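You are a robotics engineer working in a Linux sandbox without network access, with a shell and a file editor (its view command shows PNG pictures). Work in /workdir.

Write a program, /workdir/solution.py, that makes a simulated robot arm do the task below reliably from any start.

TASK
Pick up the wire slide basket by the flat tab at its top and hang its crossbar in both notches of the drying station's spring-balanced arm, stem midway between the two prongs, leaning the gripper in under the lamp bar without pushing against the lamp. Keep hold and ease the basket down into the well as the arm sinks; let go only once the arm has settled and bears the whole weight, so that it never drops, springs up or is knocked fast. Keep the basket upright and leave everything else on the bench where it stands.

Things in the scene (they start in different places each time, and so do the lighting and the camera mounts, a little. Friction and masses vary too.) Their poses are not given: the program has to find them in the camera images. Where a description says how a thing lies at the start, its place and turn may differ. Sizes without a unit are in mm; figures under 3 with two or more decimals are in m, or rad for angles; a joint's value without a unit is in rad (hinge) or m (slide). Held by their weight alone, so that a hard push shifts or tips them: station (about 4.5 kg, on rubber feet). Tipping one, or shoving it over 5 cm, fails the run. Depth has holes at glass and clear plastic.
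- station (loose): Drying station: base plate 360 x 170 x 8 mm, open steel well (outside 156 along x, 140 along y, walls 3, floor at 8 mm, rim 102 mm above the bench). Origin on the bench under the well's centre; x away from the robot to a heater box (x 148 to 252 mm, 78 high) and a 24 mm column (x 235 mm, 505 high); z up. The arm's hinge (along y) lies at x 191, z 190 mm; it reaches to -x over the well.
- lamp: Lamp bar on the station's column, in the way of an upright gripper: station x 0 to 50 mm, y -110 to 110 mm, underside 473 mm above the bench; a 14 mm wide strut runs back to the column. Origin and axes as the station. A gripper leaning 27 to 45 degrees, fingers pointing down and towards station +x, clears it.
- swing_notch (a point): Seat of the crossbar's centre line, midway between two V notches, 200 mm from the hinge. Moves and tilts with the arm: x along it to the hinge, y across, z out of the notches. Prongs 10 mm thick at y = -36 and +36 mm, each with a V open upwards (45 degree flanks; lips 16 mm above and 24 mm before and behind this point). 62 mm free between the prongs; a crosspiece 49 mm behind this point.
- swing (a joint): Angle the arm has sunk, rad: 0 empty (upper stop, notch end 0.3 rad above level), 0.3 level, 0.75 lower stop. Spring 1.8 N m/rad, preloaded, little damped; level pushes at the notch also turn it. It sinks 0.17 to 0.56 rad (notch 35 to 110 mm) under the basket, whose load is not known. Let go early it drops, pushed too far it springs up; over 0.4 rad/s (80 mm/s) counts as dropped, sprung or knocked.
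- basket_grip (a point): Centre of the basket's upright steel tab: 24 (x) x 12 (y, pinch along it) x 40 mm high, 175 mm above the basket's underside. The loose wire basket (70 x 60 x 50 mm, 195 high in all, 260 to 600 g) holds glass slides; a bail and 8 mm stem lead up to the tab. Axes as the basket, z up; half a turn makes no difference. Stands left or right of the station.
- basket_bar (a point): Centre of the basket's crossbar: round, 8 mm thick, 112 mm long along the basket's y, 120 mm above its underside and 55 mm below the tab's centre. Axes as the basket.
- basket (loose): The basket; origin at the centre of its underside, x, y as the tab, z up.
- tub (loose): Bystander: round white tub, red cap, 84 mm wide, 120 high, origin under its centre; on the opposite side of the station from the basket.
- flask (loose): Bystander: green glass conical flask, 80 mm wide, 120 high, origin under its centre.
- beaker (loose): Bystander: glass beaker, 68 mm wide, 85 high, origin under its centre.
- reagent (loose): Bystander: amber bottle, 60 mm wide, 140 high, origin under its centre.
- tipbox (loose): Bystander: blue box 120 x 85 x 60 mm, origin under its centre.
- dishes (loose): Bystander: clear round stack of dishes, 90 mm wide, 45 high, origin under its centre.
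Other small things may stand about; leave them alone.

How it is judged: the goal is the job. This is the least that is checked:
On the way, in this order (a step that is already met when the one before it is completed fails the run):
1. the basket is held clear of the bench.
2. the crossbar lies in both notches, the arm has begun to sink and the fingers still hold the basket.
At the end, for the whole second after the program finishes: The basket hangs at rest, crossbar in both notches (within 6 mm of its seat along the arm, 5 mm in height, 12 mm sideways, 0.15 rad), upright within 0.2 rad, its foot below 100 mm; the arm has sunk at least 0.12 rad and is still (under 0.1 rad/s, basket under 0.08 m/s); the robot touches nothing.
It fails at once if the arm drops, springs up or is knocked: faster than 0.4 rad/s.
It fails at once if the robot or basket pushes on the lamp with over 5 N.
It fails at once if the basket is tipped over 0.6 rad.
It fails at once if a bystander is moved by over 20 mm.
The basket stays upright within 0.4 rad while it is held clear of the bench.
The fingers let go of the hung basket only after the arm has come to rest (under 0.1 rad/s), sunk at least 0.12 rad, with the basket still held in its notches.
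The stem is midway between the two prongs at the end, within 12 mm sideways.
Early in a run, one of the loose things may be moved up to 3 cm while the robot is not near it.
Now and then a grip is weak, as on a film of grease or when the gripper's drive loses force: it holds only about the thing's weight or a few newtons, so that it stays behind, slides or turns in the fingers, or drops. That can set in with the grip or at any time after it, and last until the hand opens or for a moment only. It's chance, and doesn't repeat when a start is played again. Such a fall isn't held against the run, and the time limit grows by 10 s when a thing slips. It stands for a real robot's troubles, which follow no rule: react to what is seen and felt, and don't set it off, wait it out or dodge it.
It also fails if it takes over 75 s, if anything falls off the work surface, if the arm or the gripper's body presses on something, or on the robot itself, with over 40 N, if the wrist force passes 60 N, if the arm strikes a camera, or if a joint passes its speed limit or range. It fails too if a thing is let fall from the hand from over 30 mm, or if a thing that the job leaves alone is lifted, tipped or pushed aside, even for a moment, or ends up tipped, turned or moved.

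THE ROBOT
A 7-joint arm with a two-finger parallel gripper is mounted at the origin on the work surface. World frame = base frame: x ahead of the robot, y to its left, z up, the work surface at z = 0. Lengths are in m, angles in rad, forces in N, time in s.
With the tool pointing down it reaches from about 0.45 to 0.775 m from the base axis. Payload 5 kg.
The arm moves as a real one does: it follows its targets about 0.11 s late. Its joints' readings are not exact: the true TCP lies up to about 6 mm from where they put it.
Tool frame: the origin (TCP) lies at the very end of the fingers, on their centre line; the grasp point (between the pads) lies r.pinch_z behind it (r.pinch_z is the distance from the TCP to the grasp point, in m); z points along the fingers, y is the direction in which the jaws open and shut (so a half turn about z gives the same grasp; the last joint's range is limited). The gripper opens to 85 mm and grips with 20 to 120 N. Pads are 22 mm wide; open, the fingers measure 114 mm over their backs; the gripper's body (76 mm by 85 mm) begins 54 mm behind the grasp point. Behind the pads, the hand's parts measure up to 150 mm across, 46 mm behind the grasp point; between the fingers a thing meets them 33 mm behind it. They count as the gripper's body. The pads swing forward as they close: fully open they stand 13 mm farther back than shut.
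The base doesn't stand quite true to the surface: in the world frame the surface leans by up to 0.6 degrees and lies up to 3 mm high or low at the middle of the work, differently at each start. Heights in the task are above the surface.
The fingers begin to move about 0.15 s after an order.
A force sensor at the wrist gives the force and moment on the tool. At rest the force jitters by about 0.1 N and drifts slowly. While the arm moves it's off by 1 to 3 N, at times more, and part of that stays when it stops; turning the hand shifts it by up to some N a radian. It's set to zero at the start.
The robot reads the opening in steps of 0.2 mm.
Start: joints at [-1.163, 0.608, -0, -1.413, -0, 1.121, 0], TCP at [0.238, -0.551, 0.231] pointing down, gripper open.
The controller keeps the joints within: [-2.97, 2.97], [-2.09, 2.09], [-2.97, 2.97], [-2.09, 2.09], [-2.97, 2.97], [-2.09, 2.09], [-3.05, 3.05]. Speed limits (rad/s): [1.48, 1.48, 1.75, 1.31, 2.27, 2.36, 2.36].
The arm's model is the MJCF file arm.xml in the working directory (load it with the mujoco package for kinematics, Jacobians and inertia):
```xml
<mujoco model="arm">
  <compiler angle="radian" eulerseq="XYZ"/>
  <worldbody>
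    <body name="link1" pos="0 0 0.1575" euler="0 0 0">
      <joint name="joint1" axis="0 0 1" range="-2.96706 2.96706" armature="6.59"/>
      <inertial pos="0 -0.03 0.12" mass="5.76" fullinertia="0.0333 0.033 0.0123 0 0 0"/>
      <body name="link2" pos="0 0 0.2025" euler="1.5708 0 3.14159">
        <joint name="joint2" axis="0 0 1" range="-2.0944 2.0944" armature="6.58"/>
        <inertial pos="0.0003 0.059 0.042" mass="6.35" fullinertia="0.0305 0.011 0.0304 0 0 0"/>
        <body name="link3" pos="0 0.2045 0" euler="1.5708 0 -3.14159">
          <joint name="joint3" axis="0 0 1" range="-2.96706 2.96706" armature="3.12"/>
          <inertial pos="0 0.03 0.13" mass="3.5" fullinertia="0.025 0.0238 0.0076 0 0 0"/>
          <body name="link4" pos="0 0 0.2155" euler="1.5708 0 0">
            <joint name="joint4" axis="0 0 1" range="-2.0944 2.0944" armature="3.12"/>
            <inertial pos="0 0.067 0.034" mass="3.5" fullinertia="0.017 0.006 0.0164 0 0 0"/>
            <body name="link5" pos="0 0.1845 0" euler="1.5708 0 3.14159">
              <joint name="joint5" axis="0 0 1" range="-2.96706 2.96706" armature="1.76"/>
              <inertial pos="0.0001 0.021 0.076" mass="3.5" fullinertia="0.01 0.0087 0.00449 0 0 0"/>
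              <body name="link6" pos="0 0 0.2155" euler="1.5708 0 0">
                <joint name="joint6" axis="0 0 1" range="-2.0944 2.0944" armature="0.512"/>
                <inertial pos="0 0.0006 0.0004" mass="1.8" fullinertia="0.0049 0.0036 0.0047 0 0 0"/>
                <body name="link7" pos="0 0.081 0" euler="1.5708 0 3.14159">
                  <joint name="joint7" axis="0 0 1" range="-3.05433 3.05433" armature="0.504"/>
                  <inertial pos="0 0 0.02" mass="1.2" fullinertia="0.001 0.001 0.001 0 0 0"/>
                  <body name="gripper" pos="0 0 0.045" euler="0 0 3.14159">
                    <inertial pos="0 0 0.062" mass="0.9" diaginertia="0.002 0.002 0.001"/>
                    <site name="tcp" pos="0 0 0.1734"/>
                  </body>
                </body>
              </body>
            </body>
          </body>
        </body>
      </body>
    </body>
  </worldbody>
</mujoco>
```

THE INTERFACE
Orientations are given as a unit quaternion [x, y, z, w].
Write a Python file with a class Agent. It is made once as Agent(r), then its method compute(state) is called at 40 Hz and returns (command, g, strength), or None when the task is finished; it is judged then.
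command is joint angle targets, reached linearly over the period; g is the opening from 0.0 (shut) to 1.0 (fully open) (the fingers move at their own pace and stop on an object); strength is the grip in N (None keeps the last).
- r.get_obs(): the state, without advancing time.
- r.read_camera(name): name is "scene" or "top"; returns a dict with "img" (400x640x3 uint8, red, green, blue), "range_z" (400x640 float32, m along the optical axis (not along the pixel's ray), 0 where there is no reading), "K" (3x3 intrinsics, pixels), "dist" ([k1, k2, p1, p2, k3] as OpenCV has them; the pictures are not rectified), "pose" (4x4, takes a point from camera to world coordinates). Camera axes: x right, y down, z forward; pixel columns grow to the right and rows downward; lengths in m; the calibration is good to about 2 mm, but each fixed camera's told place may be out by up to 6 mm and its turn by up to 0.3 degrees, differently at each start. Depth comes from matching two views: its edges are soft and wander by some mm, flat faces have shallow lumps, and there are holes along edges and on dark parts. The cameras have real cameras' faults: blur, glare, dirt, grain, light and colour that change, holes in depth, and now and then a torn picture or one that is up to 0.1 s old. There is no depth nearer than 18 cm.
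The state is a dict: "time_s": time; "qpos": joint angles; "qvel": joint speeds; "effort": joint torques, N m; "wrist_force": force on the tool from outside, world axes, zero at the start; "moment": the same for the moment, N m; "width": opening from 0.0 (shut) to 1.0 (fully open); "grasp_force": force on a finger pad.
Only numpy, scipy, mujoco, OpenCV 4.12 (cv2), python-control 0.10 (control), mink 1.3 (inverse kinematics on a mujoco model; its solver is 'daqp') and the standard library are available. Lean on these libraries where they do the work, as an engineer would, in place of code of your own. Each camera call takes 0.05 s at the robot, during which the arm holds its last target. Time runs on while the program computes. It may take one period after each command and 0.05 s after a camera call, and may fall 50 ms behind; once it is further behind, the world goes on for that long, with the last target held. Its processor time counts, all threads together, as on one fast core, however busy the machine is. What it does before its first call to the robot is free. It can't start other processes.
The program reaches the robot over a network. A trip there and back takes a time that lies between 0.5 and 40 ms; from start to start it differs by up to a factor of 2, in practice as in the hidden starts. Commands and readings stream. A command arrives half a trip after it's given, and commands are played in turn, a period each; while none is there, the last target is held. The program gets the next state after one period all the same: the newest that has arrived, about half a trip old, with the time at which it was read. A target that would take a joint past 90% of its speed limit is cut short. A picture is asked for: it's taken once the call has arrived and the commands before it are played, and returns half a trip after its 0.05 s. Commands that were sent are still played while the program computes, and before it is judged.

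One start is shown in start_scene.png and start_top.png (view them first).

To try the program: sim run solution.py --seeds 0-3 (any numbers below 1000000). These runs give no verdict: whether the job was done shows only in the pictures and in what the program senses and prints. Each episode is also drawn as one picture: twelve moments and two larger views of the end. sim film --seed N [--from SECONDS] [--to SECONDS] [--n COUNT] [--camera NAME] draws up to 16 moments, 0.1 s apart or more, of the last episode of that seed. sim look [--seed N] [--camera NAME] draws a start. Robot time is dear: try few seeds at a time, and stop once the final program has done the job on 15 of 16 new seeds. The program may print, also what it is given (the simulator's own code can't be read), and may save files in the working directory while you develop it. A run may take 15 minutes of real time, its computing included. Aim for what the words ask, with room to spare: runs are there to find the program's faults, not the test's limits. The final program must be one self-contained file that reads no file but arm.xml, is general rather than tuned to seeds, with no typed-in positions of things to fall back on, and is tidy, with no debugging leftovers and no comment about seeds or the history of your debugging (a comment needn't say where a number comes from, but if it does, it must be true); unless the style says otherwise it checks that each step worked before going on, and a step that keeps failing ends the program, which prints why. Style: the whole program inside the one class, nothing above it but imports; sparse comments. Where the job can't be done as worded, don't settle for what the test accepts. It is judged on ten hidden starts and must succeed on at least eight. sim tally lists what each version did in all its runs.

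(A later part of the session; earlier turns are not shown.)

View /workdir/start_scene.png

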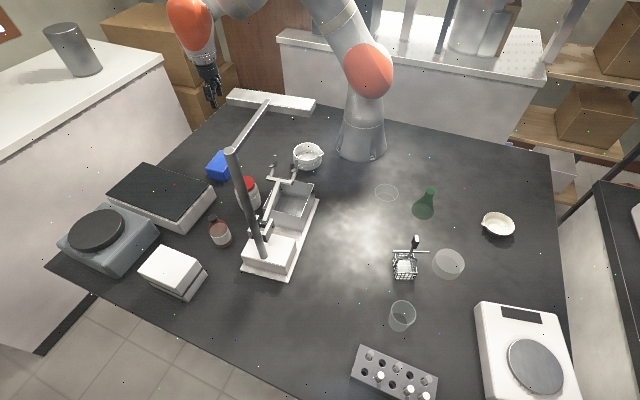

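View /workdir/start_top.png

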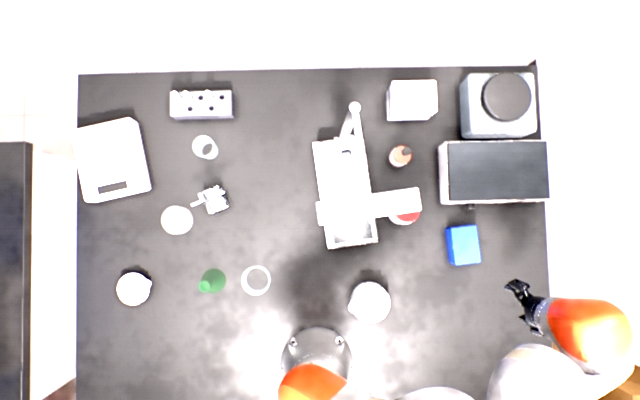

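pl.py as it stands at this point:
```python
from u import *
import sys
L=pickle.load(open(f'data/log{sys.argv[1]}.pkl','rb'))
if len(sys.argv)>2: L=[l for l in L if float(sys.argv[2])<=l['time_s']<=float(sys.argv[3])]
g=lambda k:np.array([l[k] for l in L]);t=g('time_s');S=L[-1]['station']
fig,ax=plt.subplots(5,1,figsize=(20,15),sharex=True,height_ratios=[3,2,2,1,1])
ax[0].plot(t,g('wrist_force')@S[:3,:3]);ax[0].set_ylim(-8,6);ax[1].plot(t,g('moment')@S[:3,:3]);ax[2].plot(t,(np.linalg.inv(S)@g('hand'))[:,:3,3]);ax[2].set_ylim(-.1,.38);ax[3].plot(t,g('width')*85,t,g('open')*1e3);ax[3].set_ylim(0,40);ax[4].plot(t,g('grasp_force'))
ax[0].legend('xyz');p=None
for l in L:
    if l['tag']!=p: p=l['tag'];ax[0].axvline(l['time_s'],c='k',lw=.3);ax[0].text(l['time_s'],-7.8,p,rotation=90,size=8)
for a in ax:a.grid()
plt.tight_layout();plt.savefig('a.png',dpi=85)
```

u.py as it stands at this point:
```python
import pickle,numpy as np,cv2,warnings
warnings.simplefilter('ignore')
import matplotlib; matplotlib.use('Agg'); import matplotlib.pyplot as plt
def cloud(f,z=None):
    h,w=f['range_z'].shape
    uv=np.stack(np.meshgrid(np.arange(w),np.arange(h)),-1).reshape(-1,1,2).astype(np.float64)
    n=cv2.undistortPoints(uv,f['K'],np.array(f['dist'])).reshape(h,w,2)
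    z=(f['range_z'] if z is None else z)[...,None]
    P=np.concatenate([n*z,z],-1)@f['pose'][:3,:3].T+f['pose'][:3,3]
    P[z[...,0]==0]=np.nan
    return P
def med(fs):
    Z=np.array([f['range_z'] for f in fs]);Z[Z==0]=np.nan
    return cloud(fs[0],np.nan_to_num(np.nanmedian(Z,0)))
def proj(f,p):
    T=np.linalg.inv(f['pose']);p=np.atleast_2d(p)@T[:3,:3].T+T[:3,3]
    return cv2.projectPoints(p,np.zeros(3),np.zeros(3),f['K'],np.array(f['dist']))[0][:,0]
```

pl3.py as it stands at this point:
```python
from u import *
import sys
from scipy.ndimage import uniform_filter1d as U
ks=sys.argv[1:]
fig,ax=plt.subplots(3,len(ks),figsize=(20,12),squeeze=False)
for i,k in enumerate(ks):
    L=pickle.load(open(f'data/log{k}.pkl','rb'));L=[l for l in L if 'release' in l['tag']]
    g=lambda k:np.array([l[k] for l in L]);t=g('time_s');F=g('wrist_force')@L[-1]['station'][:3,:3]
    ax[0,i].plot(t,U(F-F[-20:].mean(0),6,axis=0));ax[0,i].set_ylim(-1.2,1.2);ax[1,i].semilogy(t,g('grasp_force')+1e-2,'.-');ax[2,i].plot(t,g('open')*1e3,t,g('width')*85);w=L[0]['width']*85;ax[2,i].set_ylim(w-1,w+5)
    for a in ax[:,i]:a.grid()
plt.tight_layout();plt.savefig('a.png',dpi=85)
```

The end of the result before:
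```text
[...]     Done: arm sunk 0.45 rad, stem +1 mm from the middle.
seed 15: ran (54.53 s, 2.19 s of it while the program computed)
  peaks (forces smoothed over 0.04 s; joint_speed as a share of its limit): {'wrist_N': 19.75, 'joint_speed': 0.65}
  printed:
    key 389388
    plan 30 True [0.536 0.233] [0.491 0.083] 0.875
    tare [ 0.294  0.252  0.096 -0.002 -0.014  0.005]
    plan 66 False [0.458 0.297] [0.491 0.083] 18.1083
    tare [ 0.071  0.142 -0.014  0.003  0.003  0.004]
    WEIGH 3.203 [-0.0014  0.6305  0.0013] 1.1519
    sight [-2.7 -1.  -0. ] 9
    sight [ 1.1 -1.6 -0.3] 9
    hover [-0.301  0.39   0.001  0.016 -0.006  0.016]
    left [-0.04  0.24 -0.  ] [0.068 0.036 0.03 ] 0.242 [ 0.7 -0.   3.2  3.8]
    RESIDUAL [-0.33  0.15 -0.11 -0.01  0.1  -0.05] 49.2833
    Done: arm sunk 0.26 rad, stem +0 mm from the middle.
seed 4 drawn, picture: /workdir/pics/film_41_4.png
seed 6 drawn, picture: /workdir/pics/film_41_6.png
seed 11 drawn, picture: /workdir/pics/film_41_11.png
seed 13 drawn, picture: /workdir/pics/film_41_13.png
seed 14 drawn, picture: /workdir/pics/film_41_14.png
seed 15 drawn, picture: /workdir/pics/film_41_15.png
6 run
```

```bash
cd /workdir; python pl3.py 712935 161820 468718 85273 945959 389388; cp a.png b.png; python pl.py 468718 7 18; python - <<'E'
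import pickle,numpy as np
np.set_printoptions(suppress=True,precision=2,linewidth=200)
L=pickle.load(open('data/log468718.pkl','rb'));i=np.argmax([np.linalg.norm(l['wrist_force']) for l in L])
for l in L[i-8:i+6]: print(l['time_s'],l['tag'],l['wrist_force'],l['hand'][2,3]*1e3,l['grasp_force'])
L=pickle.load(open('data/log161820.pkl','rb'))
for l in L:
    if 11.6<l['time_s']<12.7: print(l['time_s'],l['tag'],l['wrist_force'],l['width']*85,l['grasp_force'])
E
```

View /workdir/b.png

```text
14.0583 shift_to/set_down/carry [-0.22  0.77 -5.  ] 160.8556630290679 78.49122405052185
14.0833 shift_to/set_down/carry [-0.08  0.66 -5.21] 160.60641235243185 78.49124550819397
14.1083 shift_to/set_down/carry [-0.25  0.73 -5.18] 160.35429666978683 78.49076986312866
14.1333 shift_to/set_down/carry [ 0.27  0.64 -5.17] 160.10750990419575 78.49077343940735
14.1583 shift_to/set_down/carry [-0.16  0.41 -5.24] 159.85876063439443 78.49149942398071
14.1833 shift_to/set_down/carry [-2.99 -1.59 16.6 ] 159.6342701907824 81.15235090255737
14.2083 shift_to/set_down/open_fingers [-6.28 -1.92 29.53] 159.583325695426 83.22096705436707
14.2333 shift_to/set_down/open_fingers [-9.12 -2.39 41.3 ] 159.5430785746471 84.93871450424194
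14.2583 shift_to/set_down/open_fingers [-11.4   -3.04  51.83] 159.5071276933398 86.44483208656311
14.2833 shift_to/set_down/open_fingers [-7.23 -1.94 34.14] 159.58220428944207 84.1700541973114
14.3083 shift_to/set_down/open_fingers [-3.31 -1.31 17.31] 159.64175324148115 81.75245761871338
14.3333 shift_to/set_down/open_fingers [-2.01 -1.13 11.03] 159.6707794960165 80.72685956954956
14.3583 shift_to/set_down/open_fingers [-1.09 -0.35  7.16] 159.68067041057213 80.14949083328247
14.3833 shift_to/set_down/open_fingers [-0.68 -0.62  5.08] 159.68499660117828 79.86482262611389
11.6083 close/fingers [-3.11 -4.48  3.  ] 39.41551522248244 0.0
11.6333 close/fingers [-3.39 -4.88  2.76] 38.4251756440281 0.0
11.6583 close/fingers [-3.02 -4.81  2.87] 37.434836065573776 0.0
11.6833 close/fingers [-3.19 -4.7   2.82] 36.44449648711944 0.0
11.7083 close/fingers [-3.13 -4.75  3.07] 35.454156908665105 0.0
11.7333 close/fingers [-3.13 -4.51  2.67] 34.46381733021077 0.0
11.7583 close/fingers [-3.26 -4.46  2.82] 33.47347775175644 0.0
11.7833 close/fingers [-3.18 -4.72  3.01] 32.28507025761124 0.0
11.8083 close/fingers [-3.22 -4.59  3.15] 31.29473067915691 0.0
11.8333 close/fingers [-3.29 -4.8   2.84] 30.304391100702574 0.0
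11.8583 close/fingers [-3.29 -4.9   3.07] 29.314051522248246 0.0
11.8833 close/wait [-3.38 -4.53  3.03] 28.323711943793914 0.0
11.9083 close/wait [-3.12 -4.83  2.87] 27.33337236533958 0.0
11.9333 close/wait [-3.25 -4.91  2.9 ] 26.343032786885246 0.0
11.9583 close/wait [-4.19 -4.64  3.68] 25.352693208430914 0.6644896231591702
11.9833 close/wait [-4.84 -4.43  4.74] 24.362353629976585 0.6079127825796604
12.0083 close/wait [-5.6  -4.87  3.66] 23.570081967213113 19.148549437522888
12.0333 close/wait [-3.94 -4.35  3.21] 23.173946135831383 49.01208579540253
12.0583 close/wait [-4.31 -3.98  4.99] 22.77781030444965 76.54417276382446
12.0833 close/wait [-4.09 -4.06  3.9 ] 22.77781030444965 78.0843722820282
12.1083 close/wait [-4.07 -3.97  3.92] 22.77781030444965 78.08452248573303
12.1333 close/wait [-3.86 -4.14  3.99] 22.77781030444965 78.08667540550232
12.1583 close/wait [-4.08 -4.19  3.89] 22.77781030444965 78.08837413787842
12.1833 close/wait [-4.54 -4.1   2.94] 22.77781030444965 78.1343400478363
12.2083 close/wait [-4.16 -4.58  3.7 ] 22.77781030444965 78.14254760742188
12.2333 close/wait [-4.16 -4.27  3.54] 22.77781030444965 78.14185738563538
12.2583 close/wait [-3.64 -4.9   1.24] 23.173946135831383 43.243916630744934
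12.2833 wait [-4.05 -5.3   2.1 ] 23.37201405152225 31.474512219429016
12.3083 wait [-4.01 -5.22  2.49] 23.37201405152225 27.961735725402832
12.3333 wait [-4.03 -5.    2.33] 23.570081967213113 26.694035232067108
12.3583 wait [-3.96 -5.51  2.17] 23.570081967213113 26.210969388484955
12.3833 wait [-4.21 -5.43  2.47] 23.570081967213113 26.02185308933258
12.4083 wait [-4.05 -5.23  2.43] 23.570081967213113 25.94567835330963
12.4333 wait [-3.96 -5.23  2.4 ] 23.570081967213113 25.914831161499023
12.4583 wait [-4.09 -5.13  2.35] 23.570081967213113 25.901862680912018
12.4833 wait [-3.   -4.57  2.76] 24.956557377049183 0.0
12.5083 wait [-3.26 -4.54  2.99] 28.125644028103046 0.0
12.5333 wait [-3.32 -4.78  3.1 ] 31.88893442622951 0.0
12.5583 wait [-3.27 -4.67  2.85] 35.454156908665105 0.0
12.5833 wait [-3.36 -4.82  2.89] 39.21744730679157 0.0
12.6083 wait [-3.41 -4.82  3.08] 42.98073770491804 0.0
12.6333 wait [-3.25 -4.75  3.13] 46.54596018735363 0.0
12.6583 wait [-3.17 -4.81  2.96] 50.30925058548009 0.0
12.6833 wait [-3.08 -4.63  2.79] 54.07254098360655 0.0
```

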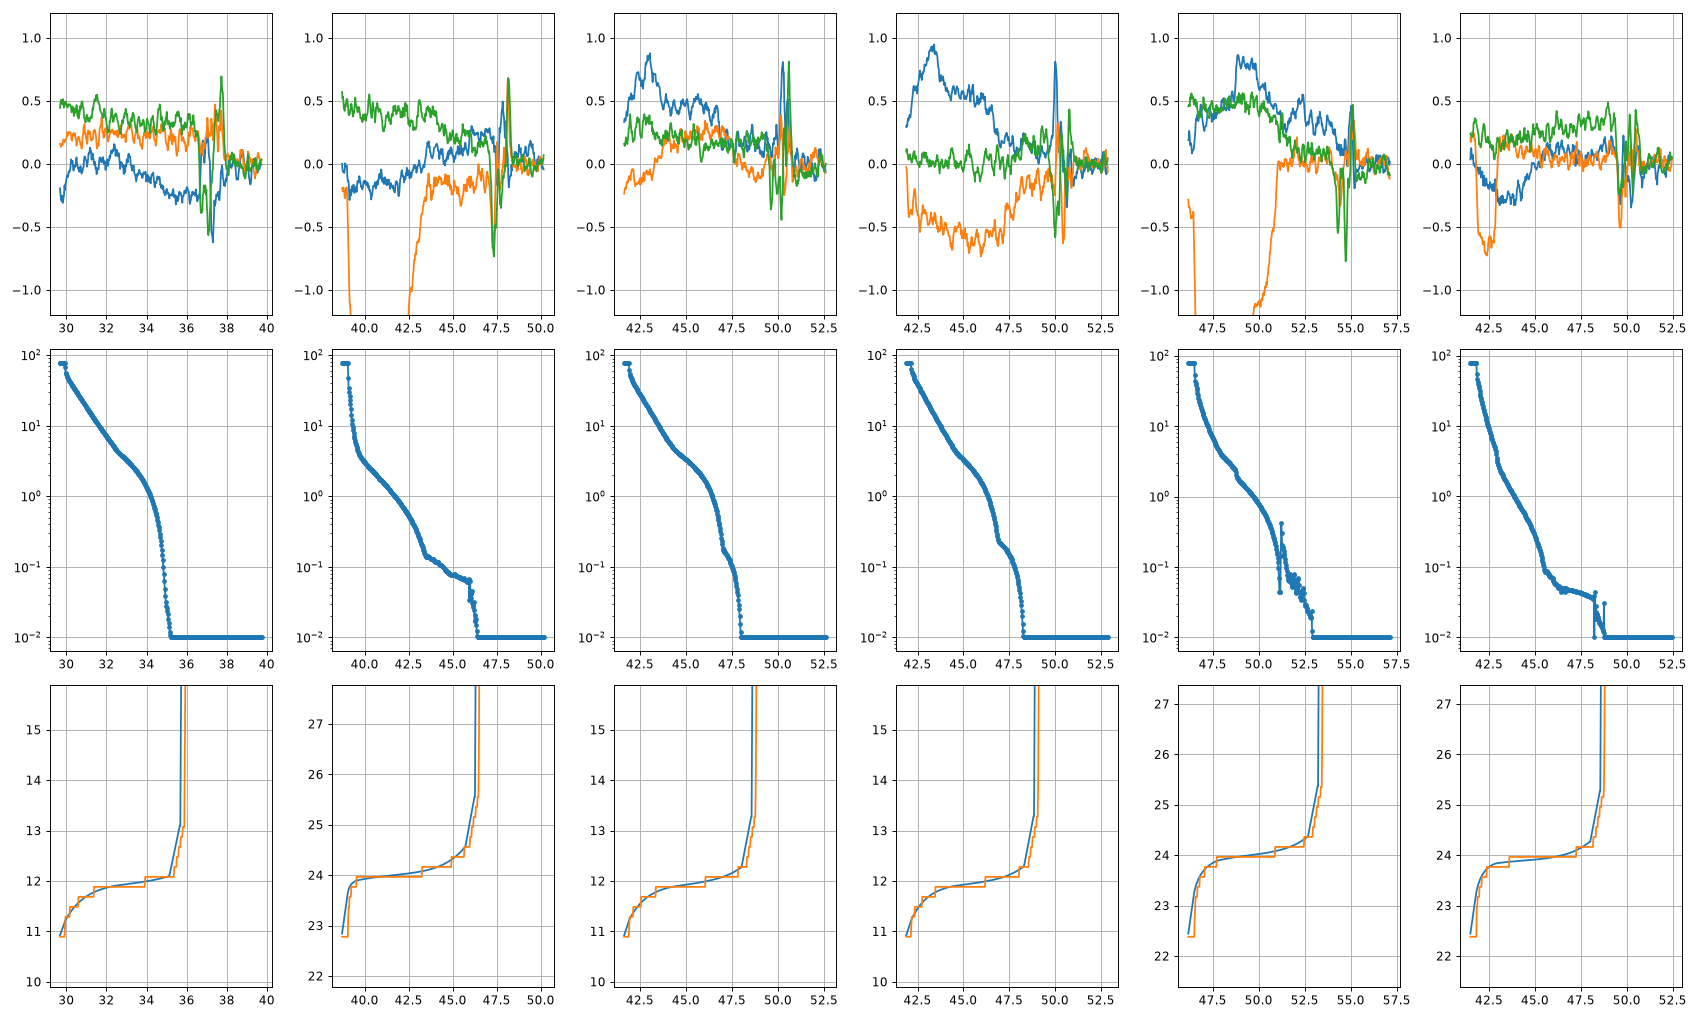

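```bash
cd /workdir; cat > eff.py <<'E'
from u import *
import sys,mujoco
from scipy.ndimage import uniform_filter1d as U
m=mujoco.MjModel.from_xml_path('arm.xml');d=mujoco.MjData(m)
ks=sys.argv[1:];fig,ax=plt.subplots(len(ks),1,figsize=(20,4*len(ks)))
for A,k in zip(ax,ks):
    L=pickle.load(open(f'data/log{k}.pkl','rb'));L=[l for l in L if l['tag'].startswith('hang')];R=[]
    for l in L:
        d.qpos[:]=l['qpos'];mujoco.mj_forward(m,d);J=np.zeros((3,7));mujoco.mj_jacSite(m,d,J,None,0)
        R.append(l['effort']-d.qfrc_bias+J.T@l['wrist_force'])
    t=[l['time_s'] for l in L];A.plot(t,U(np.array(R)[:,[0,1,3]],8,axis=0));A.grid();p=None;A.set_ylim(-10,10)
    for l in L:
        g=l['tag'].split('/')[1]
        if g!=p:p=g;A.axvline(l['time_s'],c='k',lw=.3);A.text(l['time_s'],-9,p,rotation=90)
plt.tight_layout();plt.savefig('a.png',dpi=80)
E
python eff.py 712935 85273 161820
```

View /workdir/a.png

View /workdir/pics/film_41_4.png

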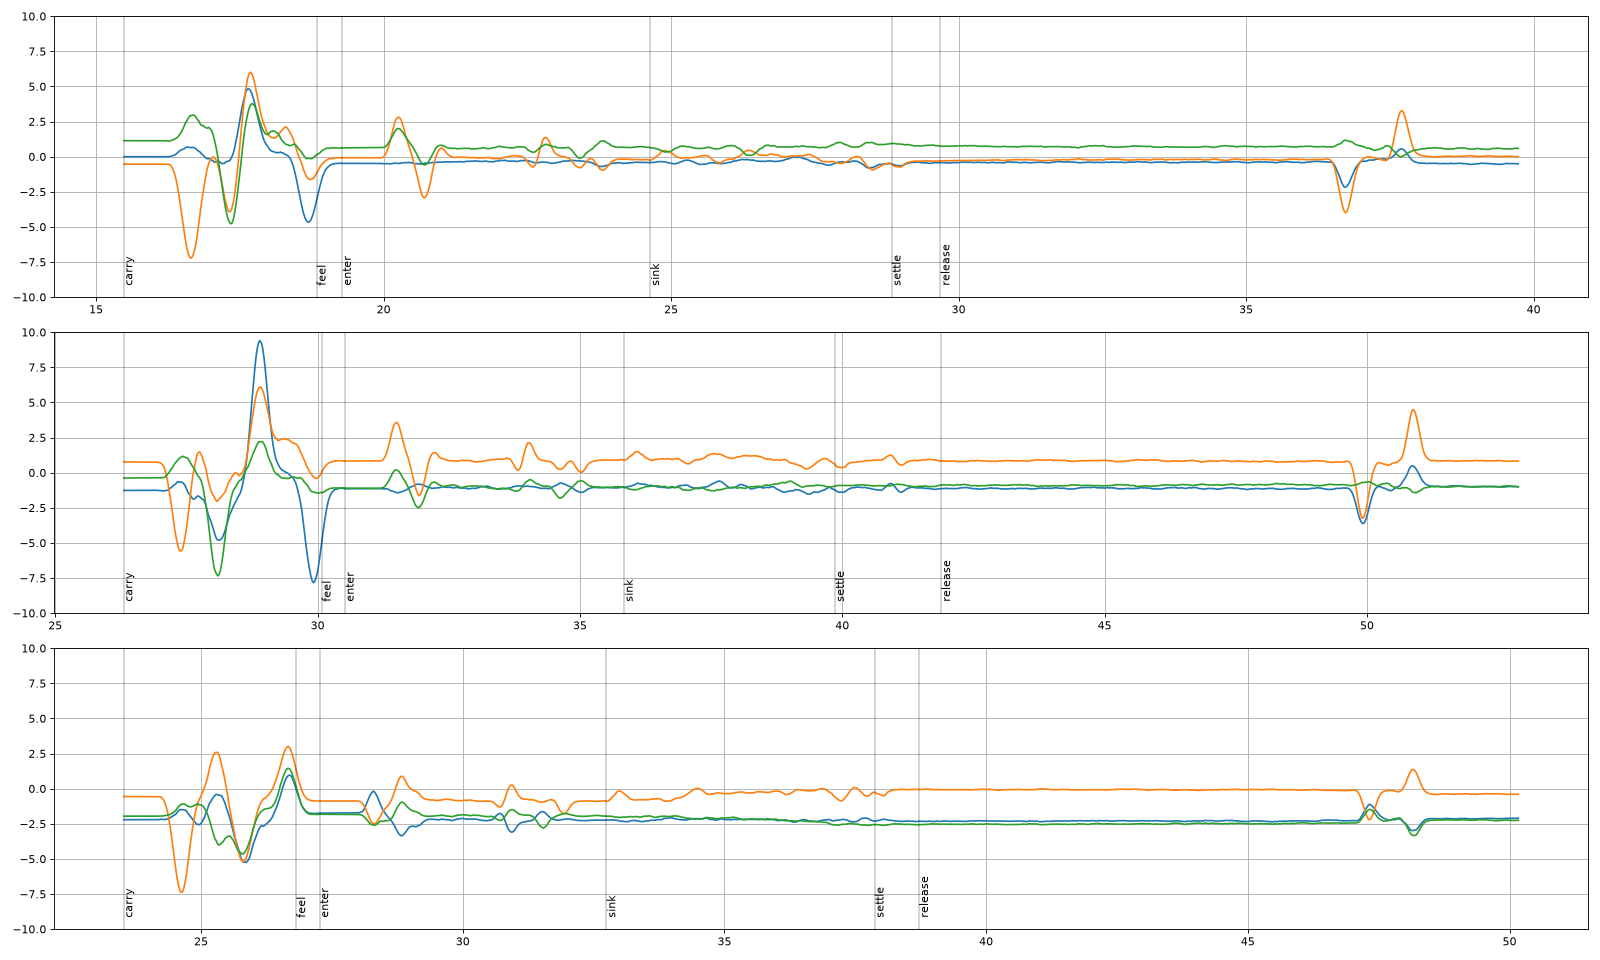

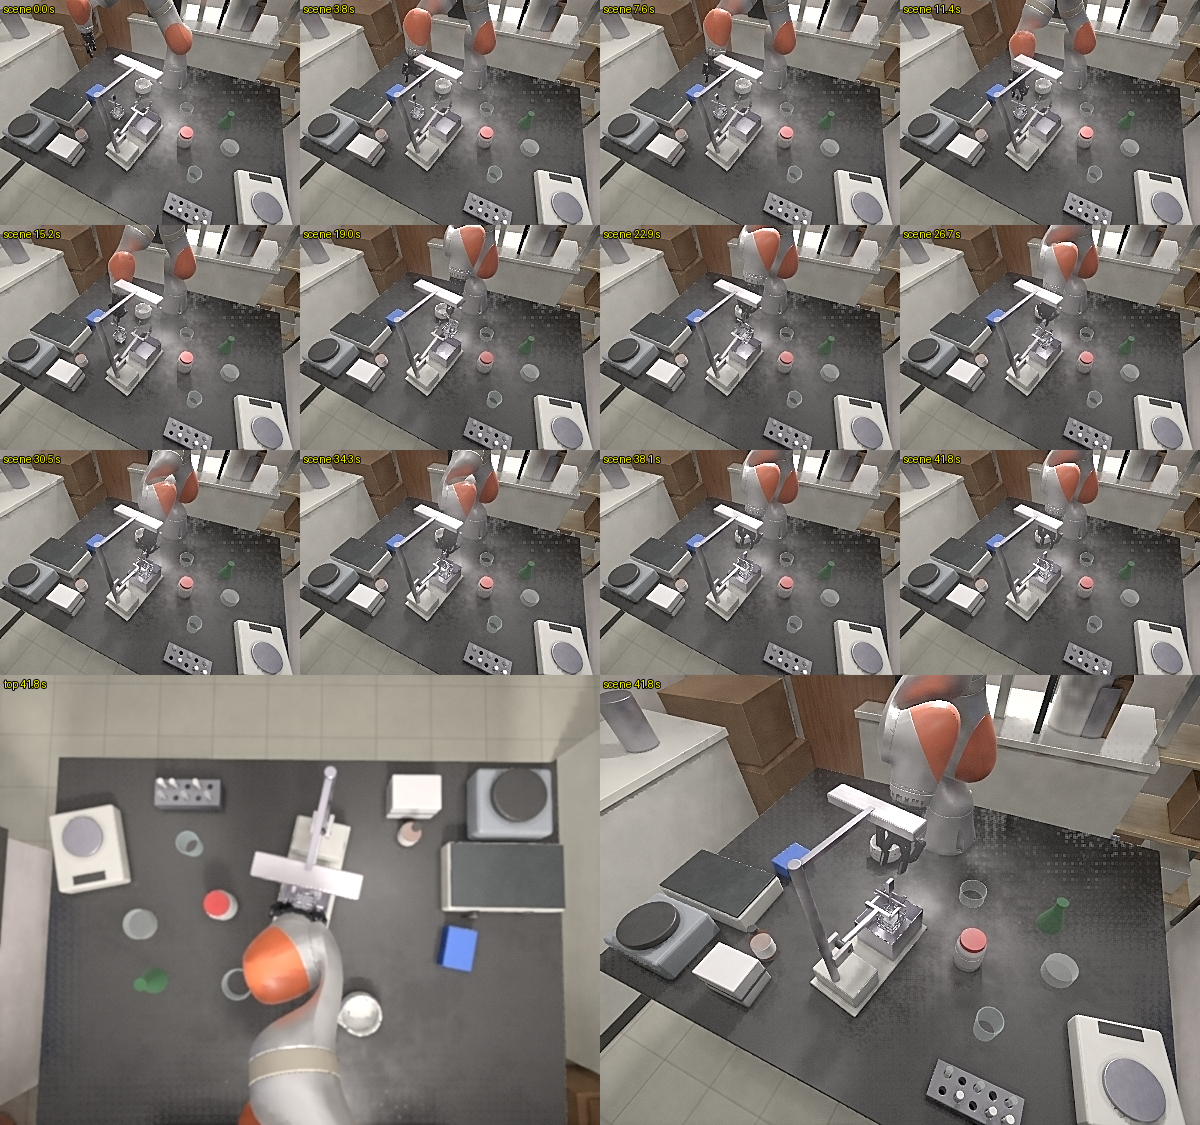

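```bash
cd /workdir; ls parts; cat > eff2.py <<'E'
from u import *
import sys,mujoco
np.set_printoptions(suppress=True,precision=2,linewidth=200)
m=mujoco.MjModel.from_xml_path('arm.xml');d=mujoco.MjData(m)
def W6(L):
    out=[]
    for l in L:
        d.qpos[:]=l['qpos'];mujoco.mj_forward(m,d);J=np.zeros((3,7));Jr=np.zeros((3,7))
        p=d.site_xpos[0]-.0187*d.site_xmat[0].reshape(3,3)[:,2]-[0,0,.058]
        mujoco.mj_jac(m,d,J,Jr,p,m.body('gripper').id)
        tau=d.qfrc_bias-l['effort']
        out.append(np.r_[np.linalg.lstsq(J.T,tau,rcond=None)[0],l['wrist_force']])
    return np.array(out)
for k in sys.argv[1:]:
    L=pickle.load(open(f'data/log{k}.pkl','rb'))
    last=lambda f,n:[l for l in L if f(l['tag'])][-n:]
    S=dict(empty=last(lambda t:t.startswith('approach/feel'),22),loaded=last(lambda t:t.startswith('weigh/feel'),24),hover=last(lambda t:'enter/feel' in t,24),final=last(lambda t:'settle' in t,24),rel=last(lambda t:'release/open_f' in t,24))
    V={n:W6(s) for n,s in S.items()};M={n:v.mean(0) for n,v in V.items()}
    z=[2,5]
    print(k,'noise',V['final'].std(0)[z],'W',(M['empty']-M['loaded'])[z],'hover->released',(M['rel']-M['hover'])[z],'hover->final',(M['final']-M['hover'])[z],'resid',(M['final']-M['rel'])[z],'empty->rel',(M['rel']-M['empty'])[z])
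E
python eff2.py 712935 161820 468718 85273 945959 389388
```

```text
a.py
b.py
c.py
c2.py
exp.py
exp2.py
exp3.py
exp4.py
init.py
log.py
712935 noise [0.06 0.11] W [4.51 4.53] hover->released [4.58 4.26] hover->final [4.54 4.46] resid [-0.05  0.19] empty->rel [ 0.17 -0.19]
161820 noise [0.08 0.14] W [5.53 5.76] hover->released [5.56 5.43] hover->final [5.87 5.75] resid [0.31 0.32] empty->rel [-0.03 -0.3 ]
468718 noise [0.06 0.12] W [5.57 5.59] hover->released [5.53 5.6 ] hover->final [5.57 5.68] resid [0.03 0.08] empty->rel [-0.12  0.07]
85273 noise [0.05 0.13] W [4.39 4.39] hover->released [4.37 4.57] hover->final [4.25 4.26] resid [-0.12 -0.31] empty->rel [ 0.02 -0.02]
945959 noise [0.04 0.13] W [5.11 5.27] hover->released [5.09 4.83] hover->final [5.35 5.34] resid [0.26 0.52] empty->rel [-0.18 -0.23]
389388 noise [0.09 0.15] W [3.44 3.19] hover->released [3.45 3.3 ] hover->final [3.27 3.21] resid [-0.17 -0.09] empty->rel [-0.16  0.1 ]
```

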